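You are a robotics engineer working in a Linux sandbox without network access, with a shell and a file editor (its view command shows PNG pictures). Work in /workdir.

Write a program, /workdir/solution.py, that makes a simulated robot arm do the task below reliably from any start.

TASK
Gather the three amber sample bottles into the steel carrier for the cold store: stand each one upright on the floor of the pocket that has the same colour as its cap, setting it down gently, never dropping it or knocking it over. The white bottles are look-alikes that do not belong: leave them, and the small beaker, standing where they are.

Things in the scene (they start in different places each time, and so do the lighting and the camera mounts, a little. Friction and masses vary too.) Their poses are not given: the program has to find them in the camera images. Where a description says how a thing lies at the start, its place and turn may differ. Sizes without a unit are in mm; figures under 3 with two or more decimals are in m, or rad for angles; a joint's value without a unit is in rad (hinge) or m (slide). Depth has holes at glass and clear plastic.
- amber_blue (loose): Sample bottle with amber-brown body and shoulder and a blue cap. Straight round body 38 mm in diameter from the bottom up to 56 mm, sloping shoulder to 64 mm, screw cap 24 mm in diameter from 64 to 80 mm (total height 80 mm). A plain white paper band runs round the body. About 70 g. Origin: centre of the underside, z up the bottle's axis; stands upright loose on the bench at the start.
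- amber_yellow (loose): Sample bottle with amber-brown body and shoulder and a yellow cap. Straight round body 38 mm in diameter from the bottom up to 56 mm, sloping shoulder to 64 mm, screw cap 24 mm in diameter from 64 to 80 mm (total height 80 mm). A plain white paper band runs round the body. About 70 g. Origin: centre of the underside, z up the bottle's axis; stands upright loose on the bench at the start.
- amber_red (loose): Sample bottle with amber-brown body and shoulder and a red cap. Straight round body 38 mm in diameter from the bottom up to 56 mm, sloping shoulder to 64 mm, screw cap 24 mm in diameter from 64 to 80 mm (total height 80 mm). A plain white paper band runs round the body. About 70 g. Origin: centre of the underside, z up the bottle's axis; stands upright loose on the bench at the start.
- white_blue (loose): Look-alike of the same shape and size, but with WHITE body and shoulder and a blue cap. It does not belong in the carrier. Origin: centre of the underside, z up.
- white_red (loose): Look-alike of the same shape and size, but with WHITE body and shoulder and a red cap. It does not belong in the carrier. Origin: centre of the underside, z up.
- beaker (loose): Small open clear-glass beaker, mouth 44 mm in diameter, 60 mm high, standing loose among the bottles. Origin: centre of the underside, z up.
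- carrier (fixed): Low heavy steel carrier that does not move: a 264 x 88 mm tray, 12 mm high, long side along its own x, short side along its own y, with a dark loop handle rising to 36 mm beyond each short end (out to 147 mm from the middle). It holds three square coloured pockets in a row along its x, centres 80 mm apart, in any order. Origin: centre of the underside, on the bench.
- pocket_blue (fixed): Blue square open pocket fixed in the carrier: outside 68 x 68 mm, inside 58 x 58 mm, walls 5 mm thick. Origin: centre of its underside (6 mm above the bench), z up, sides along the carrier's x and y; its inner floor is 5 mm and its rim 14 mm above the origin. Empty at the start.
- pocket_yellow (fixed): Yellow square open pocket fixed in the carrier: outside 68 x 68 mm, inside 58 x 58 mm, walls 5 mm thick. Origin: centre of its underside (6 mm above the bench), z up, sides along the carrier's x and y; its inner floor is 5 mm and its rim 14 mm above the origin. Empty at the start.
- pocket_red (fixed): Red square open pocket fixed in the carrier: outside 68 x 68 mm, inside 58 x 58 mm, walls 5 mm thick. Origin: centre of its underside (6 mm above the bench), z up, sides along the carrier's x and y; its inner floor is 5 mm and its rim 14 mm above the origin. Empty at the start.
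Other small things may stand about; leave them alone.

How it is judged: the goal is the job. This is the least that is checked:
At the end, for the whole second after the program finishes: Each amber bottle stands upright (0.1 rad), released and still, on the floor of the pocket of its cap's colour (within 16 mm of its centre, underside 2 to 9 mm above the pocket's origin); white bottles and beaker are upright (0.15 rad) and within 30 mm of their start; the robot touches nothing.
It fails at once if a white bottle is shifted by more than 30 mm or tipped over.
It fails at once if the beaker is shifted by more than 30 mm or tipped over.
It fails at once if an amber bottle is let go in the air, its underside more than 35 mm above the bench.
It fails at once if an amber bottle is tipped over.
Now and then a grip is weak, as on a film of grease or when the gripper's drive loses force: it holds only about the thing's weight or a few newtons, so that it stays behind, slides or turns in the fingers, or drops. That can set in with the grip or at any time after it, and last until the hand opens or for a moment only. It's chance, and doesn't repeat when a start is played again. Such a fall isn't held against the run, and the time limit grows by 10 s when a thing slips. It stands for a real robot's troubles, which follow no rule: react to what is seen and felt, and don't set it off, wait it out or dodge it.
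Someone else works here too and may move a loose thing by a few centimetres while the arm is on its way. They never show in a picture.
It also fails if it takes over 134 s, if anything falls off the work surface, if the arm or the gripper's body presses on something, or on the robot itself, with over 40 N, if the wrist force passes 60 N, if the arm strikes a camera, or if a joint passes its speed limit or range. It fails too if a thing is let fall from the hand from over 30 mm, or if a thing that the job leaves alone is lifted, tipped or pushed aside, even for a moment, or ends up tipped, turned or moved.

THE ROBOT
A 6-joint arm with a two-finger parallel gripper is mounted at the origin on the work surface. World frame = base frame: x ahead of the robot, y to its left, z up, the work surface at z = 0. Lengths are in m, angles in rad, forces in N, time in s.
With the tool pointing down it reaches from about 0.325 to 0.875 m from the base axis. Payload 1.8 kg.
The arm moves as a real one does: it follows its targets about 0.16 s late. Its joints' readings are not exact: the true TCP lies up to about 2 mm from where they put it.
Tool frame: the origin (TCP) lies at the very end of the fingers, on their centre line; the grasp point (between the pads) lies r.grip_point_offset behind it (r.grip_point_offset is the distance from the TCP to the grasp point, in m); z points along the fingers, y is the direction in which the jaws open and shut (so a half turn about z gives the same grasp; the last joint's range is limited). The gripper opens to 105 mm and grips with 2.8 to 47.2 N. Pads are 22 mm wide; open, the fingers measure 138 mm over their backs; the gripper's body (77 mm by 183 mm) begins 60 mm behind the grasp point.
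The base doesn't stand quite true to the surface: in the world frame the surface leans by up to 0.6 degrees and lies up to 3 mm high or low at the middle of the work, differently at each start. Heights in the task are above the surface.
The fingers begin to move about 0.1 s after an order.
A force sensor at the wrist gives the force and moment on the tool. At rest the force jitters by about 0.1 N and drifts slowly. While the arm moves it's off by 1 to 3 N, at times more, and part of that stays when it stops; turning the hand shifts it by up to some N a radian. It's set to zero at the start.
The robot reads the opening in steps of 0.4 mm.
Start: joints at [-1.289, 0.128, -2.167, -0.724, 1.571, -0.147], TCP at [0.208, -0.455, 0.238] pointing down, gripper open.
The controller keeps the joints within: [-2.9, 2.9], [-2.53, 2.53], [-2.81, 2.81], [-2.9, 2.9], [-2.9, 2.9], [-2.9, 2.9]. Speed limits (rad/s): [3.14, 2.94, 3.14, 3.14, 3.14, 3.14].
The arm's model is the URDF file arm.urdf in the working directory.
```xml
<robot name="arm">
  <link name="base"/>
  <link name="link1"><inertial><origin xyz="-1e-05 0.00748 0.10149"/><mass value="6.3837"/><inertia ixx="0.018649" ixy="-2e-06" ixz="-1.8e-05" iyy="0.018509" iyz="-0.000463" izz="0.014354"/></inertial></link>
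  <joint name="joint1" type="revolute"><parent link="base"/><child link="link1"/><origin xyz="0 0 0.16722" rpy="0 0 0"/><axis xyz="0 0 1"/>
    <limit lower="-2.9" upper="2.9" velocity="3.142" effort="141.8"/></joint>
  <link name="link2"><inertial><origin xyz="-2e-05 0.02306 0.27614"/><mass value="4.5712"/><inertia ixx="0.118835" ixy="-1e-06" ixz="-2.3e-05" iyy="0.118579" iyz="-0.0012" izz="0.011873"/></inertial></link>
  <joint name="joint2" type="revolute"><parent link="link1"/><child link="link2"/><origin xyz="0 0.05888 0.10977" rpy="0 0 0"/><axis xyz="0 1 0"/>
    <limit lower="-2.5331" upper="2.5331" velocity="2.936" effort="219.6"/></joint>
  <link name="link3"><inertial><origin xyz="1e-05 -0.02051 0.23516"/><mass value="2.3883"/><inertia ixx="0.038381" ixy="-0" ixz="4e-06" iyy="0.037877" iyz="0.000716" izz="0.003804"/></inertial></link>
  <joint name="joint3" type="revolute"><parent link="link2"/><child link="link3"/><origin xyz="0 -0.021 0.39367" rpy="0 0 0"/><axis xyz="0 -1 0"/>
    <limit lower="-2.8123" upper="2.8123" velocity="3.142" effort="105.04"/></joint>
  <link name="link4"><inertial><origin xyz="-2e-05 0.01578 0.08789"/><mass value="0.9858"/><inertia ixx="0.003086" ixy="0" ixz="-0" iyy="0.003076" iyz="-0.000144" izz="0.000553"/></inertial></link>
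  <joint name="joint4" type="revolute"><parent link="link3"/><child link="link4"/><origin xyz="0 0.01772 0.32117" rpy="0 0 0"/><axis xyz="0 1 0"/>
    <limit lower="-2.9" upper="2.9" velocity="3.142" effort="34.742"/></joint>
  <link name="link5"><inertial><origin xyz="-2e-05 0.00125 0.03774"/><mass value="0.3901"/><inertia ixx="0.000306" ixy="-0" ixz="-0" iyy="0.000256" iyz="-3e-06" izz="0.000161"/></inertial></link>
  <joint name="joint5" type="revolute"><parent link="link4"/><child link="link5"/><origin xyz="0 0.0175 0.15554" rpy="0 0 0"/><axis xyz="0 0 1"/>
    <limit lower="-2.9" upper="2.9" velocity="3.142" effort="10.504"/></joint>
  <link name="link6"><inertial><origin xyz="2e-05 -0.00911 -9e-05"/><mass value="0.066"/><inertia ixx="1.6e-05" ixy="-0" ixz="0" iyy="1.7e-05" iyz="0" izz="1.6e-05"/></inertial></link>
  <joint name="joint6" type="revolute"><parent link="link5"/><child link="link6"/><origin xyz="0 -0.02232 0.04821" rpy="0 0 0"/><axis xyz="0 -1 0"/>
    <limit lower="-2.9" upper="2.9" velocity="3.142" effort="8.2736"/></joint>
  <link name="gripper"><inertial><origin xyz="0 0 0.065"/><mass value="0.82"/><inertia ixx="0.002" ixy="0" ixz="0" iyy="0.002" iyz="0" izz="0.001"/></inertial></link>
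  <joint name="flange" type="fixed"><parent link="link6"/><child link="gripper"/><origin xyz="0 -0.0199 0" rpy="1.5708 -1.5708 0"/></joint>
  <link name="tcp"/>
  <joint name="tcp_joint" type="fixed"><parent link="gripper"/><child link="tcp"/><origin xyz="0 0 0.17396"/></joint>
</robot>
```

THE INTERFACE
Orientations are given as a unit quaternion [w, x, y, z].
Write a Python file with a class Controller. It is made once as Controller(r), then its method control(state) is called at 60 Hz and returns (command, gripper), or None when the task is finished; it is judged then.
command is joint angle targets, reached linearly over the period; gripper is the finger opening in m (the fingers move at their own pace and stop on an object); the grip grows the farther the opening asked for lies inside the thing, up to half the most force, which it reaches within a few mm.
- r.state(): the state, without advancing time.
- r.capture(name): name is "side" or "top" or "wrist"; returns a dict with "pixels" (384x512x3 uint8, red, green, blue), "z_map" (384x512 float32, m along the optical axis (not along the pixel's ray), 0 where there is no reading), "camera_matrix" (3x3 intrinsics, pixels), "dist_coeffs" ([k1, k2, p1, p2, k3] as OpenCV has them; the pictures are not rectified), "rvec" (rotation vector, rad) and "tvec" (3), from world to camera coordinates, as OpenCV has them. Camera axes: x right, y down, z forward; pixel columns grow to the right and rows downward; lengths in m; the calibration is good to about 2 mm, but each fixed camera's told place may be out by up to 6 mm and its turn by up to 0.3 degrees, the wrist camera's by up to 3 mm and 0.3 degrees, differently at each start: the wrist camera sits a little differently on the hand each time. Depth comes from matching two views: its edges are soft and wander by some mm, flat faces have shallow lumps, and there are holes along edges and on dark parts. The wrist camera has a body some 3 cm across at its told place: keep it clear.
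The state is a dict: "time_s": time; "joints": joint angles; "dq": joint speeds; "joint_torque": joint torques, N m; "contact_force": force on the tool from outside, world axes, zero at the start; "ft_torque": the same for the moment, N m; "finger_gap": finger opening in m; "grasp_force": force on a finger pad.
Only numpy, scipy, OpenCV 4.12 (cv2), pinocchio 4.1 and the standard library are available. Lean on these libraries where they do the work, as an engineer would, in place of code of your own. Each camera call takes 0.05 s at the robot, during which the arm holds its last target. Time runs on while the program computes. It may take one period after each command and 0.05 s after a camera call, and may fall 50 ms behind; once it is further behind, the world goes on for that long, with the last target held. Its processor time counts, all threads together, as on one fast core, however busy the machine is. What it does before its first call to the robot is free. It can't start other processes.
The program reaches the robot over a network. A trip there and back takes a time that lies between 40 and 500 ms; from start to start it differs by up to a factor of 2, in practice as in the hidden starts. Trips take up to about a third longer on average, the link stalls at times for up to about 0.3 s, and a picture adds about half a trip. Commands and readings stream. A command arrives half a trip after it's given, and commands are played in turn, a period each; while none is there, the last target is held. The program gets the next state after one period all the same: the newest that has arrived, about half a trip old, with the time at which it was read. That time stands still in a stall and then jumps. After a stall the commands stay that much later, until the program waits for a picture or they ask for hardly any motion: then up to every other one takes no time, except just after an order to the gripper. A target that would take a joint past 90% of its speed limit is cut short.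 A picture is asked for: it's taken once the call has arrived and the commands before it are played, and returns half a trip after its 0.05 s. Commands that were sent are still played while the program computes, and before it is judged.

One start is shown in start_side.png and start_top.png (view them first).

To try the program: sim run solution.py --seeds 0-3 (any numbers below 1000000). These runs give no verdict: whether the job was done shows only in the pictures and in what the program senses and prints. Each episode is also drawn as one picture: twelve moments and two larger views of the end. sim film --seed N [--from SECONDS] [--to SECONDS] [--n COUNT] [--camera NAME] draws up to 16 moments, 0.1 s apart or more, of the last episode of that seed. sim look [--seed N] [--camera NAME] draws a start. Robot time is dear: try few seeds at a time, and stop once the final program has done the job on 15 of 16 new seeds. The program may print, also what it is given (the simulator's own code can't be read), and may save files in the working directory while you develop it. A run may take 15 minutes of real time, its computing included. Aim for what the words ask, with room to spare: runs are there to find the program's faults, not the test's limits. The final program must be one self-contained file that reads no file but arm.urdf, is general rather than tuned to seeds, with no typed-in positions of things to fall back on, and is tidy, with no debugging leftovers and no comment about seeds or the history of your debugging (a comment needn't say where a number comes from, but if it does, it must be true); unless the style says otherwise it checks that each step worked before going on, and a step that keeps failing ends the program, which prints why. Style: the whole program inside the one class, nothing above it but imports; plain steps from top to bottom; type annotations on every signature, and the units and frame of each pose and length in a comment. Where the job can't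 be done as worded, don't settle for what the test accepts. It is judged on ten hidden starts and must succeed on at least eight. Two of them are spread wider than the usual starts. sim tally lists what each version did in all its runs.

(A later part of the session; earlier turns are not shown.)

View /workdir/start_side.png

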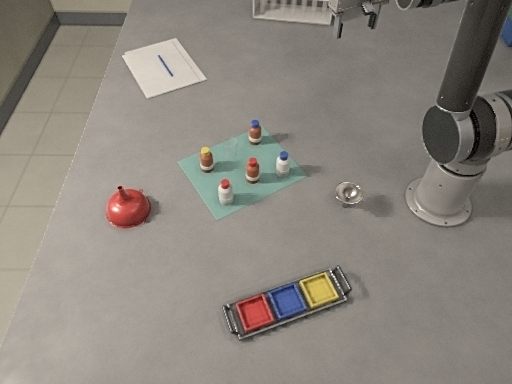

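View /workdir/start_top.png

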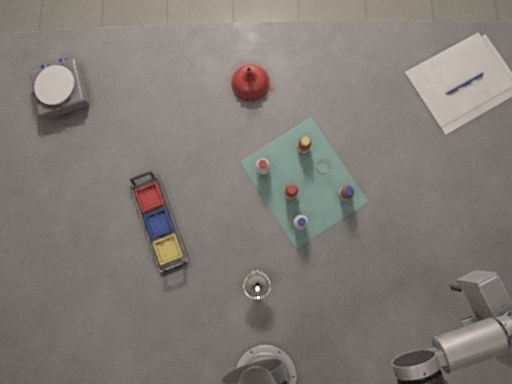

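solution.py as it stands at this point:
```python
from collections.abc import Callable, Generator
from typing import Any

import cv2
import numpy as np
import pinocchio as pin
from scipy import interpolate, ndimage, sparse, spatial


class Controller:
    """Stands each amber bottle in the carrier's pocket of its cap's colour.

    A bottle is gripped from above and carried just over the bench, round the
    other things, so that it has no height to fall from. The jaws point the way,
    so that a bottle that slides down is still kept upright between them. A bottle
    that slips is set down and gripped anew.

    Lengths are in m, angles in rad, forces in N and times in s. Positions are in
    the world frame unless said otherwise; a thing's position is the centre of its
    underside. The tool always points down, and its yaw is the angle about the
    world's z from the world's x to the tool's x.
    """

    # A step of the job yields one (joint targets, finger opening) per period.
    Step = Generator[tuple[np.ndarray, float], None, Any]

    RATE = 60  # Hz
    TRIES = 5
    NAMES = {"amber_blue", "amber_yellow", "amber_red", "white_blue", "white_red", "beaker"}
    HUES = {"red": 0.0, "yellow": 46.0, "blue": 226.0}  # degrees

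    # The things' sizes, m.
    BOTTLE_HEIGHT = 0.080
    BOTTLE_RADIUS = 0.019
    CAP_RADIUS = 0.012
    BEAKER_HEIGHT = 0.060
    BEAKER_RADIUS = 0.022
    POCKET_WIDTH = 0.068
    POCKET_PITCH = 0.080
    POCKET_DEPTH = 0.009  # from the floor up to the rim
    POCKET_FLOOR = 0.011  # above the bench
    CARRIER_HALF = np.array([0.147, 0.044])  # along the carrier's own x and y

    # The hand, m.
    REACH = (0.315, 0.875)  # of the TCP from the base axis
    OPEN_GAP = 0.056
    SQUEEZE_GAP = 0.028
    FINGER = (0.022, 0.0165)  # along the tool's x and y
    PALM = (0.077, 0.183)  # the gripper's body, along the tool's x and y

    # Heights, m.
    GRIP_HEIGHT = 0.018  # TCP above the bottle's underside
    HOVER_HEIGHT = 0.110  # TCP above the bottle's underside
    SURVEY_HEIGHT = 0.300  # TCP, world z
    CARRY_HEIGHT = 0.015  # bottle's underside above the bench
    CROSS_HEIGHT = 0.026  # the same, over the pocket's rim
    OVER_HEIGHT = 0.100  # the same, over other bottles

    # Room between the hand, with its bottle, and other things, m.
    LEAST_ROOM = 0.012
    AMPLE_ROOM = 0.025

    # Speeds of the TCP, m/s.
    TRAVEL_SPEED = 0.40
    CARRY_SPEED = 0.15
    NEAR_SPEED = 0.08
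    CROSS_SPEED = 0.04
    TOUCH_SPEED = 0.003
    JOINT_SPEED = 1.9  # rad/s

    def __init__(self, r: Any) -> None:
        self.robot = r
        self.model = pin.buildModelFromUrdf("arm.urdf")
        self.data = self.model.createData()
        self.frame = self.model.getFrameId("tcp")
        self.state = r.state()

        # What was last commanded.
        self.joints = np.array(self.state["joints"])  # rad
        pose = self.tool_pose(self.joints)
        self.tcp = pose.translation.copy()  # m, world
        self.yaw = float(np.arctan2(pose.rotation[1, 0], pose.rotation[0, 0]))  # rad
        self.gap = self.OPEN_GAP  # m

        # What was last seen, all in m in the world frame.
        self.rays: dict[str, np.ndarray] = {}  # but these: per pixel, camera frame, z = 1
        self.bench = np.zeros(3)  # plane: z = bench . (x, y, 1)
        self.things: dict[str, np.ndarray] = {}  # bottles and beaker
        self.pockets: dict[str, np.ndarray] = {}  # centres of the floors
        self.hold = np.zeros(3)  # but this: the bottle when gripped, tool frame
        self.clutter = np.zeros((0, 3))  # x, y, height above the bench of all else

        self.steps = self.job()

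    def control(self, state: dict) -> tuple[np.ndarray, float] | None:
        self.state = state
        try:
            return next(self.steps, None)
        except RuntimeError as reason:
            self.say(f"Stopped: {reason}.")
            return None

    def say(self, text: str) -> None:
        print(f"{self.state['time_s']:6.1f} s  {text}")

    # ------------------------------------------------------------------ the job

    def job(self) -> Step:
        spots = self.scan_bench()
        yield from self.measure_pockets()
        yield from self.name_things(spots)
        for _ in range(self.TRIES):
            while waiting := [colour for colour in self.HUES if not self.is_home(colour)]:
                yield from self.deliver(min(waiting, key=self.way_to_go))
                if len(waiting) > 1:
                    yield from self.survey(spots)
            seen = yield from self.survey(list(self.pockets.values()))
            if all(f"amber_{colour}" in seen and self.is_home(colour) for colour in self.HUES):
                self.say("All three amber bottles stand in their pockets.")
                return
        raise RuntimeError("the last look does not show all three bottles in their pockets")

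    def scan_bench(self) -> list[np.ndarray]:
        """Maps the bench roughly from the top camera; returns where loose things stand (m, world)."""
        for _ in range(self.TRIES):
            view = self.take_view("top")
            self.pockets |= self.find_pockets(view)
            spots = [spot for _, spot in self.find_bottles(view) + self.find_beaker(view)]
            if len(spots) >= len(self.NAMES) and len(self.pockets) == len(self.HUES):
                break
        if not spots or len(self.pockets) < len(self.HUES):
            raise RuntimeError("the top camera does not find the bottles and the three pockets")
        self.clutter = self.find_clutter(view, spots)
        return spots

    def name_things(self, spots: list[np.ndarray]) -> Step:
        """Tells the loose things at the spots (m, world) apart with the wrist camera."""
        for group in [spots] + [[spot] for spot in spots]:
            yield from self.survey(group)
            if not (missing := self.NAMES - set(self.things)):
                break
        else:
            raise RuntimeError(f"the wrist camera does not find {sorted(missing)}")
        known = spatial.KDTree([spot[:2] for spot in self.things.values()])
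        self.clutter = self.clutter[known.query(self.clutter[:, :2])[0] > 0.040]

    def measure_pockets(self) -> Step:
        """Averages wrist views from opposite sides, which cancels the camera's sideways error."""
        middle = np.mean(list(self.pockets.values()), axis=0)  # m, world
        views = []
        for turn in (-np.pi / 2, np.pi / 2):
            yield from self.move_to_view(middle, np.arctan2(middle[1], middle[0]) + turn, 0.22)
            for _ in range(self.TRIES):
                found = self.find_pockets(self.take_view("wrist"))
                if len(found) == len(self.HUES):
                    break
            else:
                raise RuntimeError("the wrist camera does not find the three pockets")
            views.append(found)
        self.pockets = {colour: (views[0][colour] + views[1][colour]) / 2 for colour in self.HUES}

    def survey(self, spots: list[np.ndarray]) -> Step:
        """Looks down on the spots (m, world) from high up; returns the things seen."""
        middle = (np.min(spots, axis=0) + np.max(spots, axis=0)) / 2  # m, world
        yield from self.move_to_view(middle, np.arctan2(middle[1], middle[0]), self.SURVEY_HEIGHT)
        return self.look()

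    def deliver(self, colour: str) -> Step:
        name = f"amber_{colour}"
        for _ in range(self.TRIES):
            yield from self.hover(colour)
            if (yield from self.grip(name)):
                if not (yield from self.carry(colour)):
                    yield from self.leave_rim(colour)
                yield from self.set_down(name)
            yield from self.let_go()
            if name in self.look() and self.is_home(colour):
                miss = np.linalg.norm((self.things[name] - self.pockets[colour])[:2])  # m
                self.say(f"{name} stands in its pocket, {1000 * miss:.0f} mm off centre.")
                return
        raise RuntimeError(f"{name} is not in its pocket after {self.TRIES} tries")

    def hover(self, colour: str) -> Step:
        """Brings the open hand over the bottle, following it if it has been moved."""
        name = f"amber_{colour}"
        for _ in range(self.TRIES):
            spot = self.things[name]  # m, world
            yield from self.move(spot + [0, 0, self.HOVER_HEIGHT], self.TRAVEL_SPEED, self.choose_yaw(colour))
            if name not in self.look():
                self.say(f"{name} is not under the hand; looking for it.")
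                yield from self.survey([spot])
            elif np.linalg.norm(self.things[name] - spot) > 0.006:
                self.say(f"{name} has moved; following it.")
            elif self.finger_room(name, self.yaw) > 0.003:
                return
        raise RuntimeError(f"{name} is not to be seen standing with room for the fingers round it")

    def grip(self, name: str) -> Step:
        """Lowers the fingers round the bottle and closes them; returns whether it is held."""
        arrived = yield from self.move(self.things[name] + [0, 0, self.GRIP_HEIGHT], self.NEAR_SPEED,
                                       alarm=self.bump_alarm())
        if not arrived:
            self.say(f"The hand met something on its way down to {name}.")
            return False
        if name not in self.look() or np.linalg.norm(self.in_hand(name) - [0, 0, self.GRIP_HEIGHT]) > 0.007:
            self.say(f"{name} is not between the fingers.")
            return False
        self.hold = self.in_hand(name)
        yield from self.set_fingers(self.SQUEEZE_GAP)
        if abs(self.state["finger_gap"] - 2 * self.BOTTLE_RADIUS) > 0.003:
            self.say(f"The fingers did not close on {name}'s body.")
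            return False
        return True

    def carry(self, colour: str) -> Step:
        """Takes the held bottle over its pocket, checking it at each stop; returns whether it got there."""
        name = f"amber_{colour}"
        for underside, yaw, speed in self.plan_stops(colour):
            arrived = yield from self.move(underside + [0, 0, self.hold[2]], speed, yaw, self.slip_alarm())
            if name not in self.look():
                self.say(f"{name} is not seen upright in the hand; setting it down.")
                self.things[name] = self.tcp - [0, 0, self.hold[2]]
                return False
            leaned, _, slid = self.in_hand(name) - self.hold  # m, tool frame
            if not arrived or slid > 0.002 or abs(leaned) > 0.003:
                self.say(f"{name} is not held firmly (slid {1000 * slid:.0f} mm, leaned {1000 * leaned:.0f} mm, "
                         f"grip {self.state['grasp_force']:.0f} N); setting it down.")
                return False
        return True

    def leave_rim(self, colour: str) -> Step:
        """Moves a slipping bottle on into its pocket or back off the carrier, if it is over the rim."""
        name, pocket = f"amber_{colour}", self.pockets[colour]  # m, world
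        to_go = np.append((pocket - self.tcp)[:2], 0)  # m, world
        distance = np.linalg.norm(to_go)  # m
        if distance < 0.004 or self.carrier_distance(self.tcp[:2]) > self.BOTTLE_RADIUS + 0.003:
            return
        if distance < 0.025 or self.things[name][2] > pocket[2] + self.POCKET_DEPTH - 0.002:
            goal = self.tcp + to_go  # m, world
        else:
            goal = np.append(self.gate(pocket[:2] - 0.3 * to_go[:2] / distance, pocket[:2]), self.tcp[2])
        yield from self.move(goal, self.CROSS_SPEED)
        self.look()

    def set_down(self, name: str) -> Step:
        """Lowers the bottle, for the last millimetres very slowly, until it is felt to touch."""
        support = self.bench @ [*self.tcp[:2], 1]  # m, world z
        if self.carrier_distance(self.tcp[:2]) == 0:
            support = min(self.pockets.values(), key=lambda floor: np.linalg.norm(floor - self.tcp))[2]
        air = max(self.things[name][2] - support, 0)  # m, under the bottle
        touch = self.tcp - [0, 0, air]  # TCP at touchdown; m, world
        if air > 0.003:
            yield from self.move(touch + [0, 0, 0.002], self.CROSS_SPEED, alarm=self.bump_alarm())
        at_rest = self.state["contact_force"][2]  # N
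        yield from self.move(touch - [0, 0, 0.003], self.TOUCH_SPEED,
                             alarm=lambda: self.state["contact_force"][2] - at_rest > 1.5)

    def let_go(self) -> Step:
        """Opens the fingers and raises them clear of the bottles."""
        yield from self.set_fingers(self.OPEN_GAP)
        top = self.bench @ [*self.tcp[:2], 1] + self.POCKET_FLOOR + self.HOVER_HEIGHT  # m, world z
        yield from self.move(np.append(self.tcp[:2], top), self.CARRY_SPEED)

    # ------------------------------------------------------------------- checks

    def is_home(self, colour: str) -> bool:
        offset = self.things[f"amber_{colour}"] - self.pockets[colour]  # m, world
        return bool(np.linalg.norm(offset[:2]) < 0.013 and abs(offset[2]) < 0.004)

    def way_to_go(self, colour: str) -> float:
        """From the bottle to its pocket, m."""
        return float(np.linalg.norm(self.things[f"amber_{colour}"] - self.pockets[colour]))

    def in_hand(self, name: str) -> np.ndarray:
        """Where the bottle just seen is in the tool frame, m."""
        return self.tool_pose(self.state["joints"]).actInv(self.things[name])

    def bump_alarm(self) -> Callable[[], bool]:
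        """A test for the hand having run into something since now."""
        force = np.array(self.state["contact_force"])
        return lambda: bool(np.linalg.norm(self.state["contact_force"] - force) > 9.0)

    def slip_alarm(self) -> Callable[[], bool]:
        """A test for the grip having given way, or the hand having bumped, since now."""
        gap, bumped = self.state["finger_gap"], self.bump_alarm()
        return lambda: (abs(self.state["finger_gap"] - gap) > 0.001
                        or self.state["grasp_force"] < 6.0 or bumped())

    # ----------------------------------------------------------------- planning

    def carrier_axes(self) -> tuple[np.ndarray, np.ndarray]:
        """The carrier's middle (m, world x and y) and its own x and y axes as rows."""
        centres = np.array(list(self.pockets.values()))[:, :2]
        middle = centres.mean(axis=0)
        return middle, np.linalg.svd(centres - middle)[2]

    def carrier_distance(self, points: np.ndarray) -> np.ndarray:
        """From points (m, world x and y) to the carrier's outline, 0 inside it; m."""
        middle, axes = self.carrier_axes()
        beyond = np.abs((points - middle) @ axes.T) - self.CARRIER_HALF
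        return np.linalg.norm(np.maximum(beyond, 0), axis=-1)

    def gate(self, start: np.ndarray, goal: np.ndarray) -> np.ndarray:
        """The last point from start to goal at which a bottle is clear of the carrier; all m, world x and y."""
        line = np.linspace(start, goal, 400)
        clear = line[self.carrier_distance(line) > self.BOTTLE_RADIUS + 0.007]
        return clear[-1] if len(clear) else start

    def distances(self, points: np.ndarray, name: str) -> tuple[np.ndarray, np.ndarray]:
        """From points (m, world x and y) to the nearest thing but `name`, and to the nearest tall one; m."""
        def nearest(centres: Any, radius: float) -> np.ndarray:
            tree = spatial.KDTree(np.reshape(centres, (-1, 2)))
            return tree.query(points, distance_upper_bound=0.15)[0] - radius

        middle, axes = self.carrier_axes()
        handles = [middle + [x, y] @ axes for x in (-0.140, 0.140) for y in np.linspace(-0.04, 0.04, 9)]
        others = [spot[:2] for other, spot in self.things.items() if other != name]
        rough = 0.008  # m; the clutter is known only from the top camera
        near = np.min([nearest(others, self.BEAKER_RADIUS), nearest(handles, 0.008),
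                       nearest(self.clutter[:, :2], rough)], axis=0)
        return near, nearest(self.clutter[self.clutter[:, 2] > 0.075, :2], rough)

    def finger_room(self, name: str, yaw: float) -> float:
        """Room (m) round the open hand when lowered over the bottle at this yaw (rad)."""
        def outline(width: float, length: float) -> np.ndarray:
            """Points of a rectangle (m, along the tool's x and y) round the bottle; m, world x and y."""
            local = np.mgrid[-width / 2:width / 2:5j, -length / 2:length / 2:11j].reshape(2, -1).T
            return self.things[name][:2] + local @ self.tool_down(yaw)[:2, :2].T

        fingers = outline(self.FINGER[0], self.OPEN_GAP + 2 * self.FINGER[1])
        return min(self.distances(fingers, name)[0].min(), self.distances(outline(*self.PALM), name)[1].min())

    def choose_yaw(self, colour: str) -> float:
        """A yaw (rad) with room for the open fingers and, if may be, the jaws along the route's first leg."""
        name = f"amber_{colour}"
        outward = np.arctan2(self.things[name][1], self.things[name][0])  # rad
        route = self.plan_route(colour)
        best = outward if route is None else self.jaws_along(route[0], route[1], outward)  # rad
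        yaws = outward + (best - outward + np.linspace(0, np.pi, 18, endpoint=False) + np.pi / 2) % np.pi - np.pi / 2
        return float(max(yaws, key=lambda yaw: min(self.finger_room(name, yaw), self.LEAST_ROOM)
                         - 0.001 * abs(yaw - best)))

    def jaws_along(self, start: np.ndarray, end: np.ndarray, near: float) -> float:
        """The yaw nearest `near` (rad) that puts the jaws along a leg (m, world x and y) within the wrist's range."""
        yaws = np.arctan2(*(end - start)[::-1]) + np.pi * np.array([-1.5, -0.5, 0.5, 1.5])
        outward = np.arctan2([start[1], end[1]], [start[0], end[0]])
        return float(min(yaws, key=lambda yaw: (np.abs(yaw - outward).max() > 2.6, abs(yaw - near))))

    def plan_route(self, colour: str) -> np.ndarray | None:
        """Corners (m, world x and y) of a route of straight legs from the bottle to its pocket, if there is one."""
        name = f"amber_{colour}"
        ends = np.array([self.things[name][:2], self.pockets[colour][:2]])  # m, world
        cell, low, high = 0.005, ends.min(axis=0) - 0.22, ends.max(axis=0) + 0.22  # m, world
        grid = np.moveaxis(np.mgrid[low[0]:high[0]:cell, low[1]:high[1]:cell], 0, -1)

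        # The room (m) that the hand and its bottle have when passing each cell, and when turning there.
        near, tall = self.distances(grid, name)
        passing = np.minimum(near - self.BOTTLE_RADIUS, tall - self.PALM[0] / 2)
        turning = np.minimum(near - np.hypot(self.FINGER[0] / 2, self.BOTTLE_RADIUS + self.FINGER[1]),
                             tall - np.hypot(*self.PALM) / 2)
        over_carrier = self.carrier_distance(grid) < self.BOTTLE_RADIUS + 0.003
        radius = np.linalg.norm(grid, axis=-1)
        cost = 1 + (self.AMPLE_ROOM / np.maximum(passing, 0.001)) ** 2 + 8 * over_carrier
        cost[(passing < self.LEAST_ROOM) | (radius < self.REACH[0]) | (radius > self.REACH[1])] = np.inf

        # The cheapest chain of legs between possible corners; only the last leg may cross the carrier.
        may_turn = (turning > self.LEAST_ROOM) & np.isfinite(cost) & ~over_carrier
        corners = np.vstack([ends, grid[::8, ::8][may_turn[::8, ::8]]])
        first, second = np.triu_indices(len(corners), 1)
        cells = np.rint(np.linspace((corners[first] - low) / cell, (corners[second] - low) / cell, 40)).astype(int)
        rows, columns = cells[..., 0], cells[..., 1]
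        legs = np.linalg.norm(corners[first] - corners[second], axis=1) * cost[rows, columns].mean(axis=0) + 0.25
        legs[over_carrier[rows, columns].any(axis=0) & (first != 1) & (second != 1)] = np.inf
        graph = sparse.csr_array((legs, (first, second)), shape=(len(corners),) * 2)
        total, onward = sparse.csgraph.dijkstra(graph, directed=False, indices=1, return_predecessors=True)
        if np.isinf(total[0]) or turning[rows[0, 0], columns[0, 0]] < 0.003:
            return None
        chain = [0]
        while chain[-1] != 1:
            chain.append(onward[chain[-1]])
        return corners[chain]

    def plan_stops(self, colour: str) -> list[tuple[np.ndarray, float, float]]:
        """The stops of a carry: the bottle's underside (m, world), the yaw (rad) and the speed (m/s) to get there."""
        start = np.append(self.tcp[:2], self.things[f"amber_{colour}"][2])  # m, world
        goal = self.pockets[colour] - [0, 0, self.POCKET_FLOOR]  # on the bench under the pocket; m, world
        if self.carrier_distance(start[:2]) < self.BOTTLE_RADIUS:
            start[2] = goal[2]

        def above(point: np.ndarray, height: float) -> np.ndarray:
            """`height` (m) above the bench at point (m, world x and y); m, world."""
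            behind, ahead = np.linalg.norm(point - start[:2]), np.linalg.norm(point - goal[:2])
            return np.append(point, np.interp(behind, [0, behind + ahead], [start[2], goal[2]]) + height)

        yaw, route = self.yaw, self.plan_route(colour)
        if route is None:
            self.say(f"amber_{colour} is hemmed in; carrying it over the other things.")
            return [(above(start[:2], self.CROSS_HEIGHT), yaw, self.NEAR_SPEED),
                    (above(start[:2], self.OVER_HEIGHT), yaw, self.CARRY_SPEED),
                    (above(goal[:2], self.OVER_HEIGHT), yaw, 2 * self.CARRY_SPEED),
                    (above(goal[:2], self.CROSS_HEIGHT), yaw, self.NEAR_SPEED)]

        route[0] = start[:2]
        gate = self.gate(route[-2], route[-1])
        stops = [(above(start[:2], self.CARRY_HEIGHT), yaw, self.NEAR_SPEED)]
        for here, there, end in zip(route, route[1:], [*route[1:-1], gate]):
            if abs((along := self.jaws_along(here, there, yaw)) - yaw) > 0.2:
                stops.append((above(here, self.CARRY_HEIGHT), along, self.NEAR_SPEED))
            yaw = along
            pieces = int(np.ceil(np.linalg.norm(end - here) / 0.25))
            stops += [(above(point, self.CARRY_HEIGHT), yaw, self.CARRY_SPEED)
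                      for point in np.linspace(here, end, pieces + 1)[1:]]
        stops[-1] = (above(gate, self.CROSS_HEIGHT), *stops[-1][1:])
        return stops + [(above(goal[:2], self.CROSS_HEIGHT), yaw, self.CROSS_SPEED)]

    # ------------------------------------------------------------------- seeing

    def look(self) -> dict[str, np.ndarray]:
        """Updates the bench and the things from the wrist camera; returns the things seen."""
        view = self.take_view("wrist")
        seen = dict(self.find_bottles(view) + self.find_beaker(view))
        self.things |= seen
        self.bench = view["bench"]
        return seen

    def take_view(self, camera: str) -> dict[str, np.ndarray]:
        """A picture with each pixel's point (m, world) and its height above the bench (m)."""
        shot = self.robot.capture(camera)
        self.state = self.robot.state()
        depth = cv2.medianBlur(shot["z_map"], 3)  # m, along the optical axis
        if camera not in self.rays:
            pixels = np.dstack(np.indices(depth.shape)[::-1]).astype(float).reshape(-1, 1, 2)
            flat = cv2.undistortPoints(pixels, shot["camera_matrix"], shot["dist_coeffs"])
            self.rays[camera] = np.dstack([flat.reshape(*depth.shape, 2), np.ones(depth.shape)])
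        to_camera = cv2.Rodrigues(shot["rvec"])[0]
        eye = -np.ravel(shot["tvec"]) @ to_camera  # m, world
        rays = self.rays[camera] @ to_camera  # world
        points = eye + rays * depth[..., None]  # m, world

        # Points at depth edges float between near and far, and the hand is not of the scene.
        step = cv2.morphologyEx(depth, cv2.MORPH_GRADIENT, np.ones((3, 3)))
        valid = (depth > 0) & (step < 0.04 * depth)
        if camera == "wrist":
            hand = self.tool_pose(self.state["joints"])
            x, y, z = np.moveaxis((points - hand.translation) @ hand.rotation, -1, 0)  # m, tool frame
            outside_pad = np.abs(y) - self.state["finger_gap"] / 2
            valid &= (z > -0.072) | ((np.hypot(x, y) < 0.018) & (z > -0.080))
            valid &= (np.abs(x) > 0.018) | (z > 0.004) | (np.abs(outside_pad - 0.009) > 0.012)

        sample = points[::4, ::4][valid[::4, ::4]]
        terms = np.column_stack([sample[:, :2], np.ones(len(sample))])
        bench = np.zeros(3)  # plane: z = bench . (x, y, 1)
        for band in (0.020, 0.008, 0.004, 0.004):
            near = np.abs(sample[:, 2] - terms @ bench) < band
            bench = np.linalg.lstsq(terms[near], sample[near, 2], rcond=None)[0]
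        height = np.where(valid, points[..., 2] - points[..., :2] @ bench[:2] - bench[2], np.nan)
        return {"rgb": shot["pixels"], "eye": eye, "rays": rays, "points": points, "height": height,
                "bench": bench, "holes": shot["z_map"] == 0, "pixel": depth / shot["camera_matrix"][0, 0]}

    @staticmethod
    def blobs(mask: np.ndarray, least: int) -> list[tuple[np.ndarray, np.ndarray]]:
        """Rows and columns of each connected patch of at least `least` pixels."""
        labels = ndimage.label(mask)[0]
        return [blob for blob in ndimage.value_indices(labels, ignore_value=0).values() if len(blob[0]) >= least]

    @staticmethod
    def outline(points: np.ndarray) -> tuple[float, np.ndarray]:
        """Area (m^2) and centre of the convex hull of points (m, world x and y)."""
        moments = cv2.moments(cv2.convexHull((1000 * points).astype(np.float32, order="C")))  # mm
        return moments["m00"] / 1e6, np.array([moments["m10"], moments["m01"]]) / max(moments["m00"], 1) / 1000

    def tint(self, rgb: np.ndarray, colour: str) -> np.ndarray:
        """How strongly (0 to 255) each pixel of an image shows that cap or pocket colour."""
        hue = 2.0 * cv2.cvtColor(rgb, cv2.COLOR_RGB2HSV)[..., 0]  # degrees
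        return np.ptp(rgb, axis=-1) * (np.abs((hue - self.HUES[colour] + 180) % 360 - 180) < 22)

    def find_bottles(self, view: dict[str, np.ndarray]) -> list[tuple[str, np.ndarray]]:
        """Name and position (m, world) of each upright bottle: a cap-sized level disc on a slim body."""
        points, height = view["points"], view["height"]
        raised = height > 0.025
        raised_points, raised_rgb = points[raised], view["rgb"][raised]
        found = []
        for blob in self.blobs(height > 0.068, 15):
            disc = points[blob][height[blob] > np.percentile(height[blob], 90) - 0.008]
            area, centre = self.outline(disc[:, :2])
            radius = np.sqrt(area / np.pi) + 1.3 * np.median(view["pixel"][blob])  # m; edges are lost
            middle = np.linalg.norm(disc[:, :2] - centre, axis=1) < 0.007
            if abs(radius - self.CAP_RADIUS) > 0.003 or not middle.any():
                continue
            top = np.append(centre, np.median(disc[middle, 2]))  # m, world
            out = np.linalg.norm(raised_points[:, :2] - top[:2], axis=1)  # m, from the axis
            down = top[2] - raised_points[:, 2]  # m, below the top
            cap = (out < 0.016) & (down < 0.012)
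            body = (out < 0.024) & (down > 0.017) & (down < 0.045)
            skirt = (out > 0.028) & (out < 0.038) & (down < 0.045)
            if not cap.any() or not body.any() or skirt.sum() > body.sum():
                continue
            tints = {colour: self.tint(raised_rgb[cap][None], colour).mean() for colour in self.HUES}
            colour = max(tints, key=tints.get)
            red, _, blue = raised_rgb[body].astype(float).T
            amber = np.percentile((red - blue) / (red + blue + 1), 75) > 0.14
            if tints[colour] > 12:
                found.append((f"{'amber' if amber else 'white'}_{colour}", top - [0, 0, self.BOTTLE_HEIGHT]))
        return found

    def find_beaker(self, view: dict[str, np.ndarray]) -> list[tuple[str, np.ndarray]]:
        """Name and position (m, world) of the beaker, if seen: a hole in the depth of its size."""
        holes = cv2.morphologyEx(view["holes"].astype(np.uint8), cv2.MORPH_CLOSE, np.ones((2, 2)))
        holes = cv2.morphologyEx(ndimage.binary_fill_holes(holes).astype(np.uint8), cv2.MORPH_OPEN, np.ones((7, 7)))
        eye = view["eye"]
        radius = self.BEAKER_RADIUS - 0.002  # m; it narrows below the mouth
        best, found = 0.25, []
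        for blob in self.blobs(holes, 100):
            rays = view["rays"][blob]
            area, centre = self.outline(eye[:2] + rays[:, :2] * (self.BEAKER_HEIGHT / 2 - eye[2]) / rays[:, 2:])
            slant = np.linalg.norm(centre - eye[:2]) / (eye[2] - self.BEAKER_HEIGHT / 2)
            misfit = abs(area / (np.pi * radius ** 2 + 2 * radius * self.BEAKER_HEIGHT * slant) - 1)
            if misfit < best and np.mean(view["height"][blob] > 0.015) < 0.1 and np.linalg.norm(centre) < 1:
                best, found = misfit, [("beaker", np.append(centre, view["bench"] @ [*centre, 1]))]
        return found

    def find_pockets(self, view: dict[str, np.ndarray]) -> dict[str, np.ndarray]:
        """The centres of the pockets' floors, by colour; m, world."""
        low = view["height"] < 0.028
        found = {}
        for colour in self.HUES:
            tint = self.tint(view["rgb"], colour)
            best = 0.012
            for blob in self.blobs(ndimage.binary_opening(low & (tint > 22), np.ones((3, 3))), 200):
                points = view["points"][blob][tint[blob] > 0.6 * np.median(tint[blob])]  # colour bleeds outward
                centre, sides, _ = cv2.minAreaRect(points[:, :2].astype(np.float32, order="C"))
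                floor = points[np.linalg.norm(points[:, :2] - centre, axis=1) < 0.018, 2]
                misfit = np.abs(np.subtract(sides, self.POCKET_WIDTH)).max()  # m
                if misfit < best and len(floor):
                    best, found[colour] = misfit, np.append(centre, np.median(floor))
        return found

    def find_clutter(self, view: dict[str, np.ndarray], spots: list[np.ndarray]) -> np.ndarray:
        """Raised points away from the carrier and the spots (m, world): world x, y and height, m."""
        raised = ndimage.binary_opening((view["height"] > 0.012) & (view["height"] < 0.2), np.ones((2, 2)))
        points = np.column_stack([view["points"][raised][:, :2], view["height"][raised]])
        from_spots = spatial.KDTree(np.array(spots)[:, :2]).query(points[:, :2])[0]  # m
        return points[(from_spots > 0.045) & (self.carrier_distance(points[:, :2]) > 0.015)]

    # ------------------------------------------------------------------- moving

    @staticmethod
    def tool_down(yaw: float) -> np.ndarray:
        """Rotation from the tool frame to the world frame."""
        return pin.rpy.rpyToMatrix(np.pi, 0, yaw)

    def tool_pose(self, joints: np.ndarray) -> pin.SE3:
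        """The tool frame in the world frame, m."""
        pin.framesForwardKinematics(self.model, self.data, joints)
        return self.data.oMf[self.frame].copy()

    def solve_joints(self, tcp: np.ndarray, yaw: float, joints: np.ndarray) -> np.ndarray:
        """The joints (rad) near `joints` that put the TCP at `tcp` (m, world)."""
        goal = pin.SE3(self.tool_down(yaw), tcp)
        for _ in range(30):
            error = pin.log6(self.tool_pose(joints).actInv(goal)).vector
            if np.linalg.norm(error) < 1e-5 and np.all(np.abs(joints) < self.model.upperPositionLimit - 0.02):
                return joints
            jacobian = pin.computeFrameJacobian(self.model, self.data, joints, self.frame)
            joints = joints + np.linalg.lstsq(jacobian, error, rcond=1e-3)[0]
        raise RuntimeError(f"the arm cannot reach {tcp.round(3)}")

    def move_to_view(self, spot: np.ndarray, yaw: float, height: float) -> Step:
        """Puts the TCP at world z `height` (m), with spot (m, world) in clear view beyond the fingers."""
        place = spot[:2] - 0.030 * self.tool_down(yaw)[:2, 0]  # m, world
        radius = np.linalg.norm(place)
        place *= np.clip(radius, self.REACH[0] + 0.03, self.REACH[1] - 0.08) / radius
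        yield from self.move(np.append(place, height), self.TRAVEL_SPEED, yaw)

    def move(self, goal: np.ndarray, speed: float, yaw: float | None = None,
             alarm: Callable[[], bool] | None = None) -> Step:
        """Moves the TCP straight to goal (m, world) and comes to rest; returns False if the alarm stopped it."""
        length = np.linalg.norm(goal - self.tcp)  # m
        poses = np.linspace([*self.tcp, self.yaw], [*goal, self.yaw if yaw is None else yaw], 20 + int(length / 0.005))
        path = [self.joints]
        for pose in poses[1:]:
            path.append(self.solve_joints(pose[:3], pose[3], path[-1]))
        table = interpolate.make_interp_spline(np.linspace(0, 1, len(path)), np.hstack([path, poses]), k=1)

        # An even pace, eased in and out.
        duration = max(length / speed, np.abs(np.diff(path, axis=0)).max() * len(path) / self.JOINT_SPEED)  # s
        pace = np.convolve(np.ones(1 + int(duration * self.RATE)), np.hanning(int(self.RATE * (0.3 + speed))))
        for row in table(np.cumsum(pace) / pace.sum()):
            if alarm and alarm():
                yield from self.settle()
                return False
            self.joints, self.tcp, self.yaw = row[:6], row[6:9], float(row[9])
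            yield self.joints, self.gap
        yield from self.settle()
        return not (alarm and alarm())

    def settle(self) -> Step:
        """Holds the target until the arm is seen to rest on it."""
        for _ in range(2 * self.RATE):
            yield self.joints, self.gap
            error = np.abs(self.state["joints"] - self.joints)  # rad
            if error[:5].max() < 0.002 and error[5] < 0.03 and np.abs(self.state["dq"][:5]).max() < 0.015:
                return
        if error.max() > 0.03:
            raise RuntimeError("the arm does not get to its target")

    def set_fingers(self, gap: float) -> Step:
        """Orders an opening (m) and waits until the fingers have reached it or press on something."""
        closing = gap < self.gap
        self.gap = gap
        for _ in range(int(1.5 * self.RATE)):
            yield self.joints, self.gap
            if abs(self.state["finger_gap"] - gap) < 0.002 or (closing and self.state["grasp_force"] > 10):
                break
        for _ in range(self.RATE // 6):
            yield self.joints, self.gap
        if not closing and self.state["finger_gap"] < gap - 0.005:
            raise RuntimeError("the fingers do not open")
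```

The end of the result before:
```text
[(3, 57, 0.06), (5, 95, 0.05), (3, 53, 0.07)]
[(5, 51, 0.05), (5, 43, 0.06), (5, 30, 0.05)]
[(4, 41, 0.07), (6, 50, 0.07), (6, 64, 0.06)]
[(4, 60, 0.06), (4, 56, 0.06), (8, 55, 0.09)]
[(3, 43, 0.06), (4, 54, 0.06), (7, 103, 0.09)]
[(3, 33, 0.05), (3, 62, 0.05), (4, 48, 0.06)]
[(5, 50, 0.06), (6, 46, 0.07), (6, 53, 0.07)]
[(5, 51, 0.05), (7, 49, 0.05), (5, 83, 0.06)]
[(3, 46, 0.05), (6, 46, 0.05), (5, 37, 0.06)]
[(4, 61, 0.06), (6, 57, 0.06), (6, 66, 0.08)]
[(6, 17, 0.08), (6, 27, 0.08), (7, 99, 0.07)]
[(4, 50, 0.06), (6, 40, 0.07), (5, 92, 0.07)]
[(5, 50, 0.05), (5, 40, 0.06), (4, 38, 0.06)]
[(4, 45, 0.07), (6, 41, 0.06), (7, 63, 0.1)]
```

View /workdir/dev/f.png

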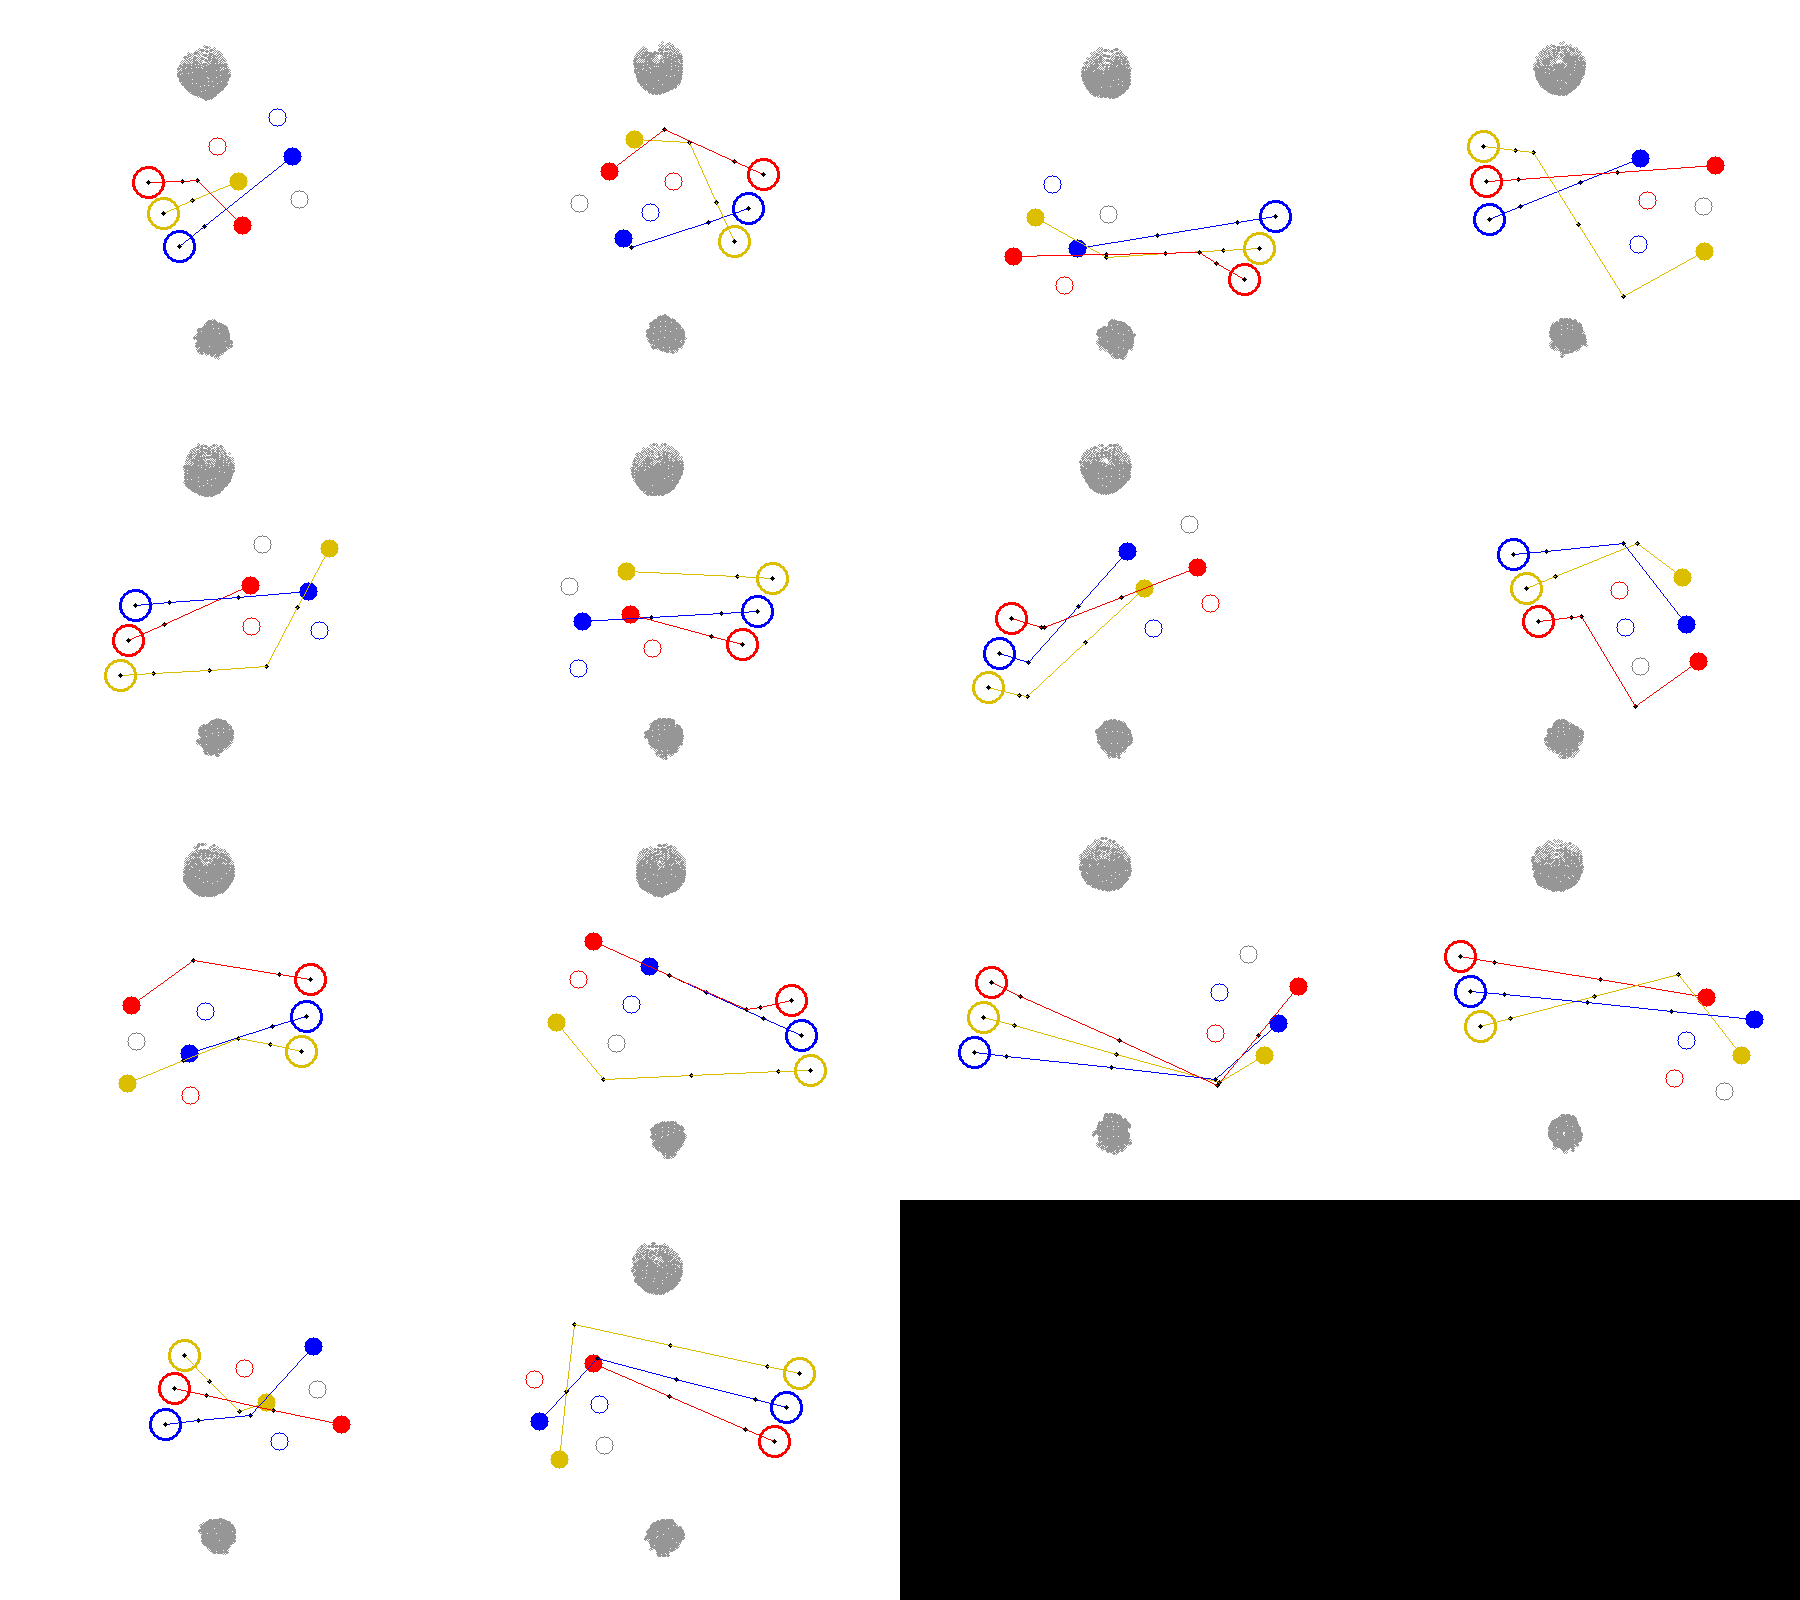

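```bash
cd /workdir; sed -i 's/AMPLE_ROOM = 0.025/AMPLE_ROOM = 0.035/' solution.py; time sim run dev/wrap.py --seeds 2-3
```

```text
seed 2: ran (92.31 s, 0.78 s of it while the program computed)
  peaks (forces smoothed over 0.04 s; joint_speed as a share of its limit): {'wrist_N': 12.81, 'joint_speed': 0.59}
  printed:
      11.5 s    [dev] beaker differs [4. 8. 1.] tcp [0.46  0.114 0.108]
      15.8 s  amber_blue is not held firmly (slid 4 mm, leaned -2 mm, grip 24 N); setting it down.
      42.9 s  amber_blue stands in its pocket, 2 mm off centre.
      45.3 s    [dev] beaker differs [-4. -8. -1.] tcp [0.551 0.103 0.3  ]
      66.3 s  amber_yellow stands in its pocket, 1 mm off centre.
      88.7 s  amber_red stands in its pocket, 1 mm off centre.
      90.7 s  All three amber bottles stand in their pockets.
    log 76332 stops [5, 5, 5, 5]
seed 3: ran (82.26 s, 0.73 s of it while the program computed)
  peaks (forces smoothed over 0.04 s; joint_speed as a share of its limit): {'wrist_N': 8.21, 'joint_speed': 0.58}
  printed:
      29.0 s  amber_blue stands in its pocket, 1 mm off centre.
      50.4 s  amber_red stands in its pocket, 1 mm off centre.
      78.8 s  amber_yellow stands in its pocket, 0 mm off centre.
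      80.7 s  All three amber bottles stand in their pockets.
    log 41366 stops [4, 4, 7]
seed 2 drawn, picture: /workdir/pics/film_20_2.png
seed 3 drawn, picture: /workdir/pics/film_20_3.png
2 run

real	0m48.370s
user	0m0.028s
sys	0m0.000s
```

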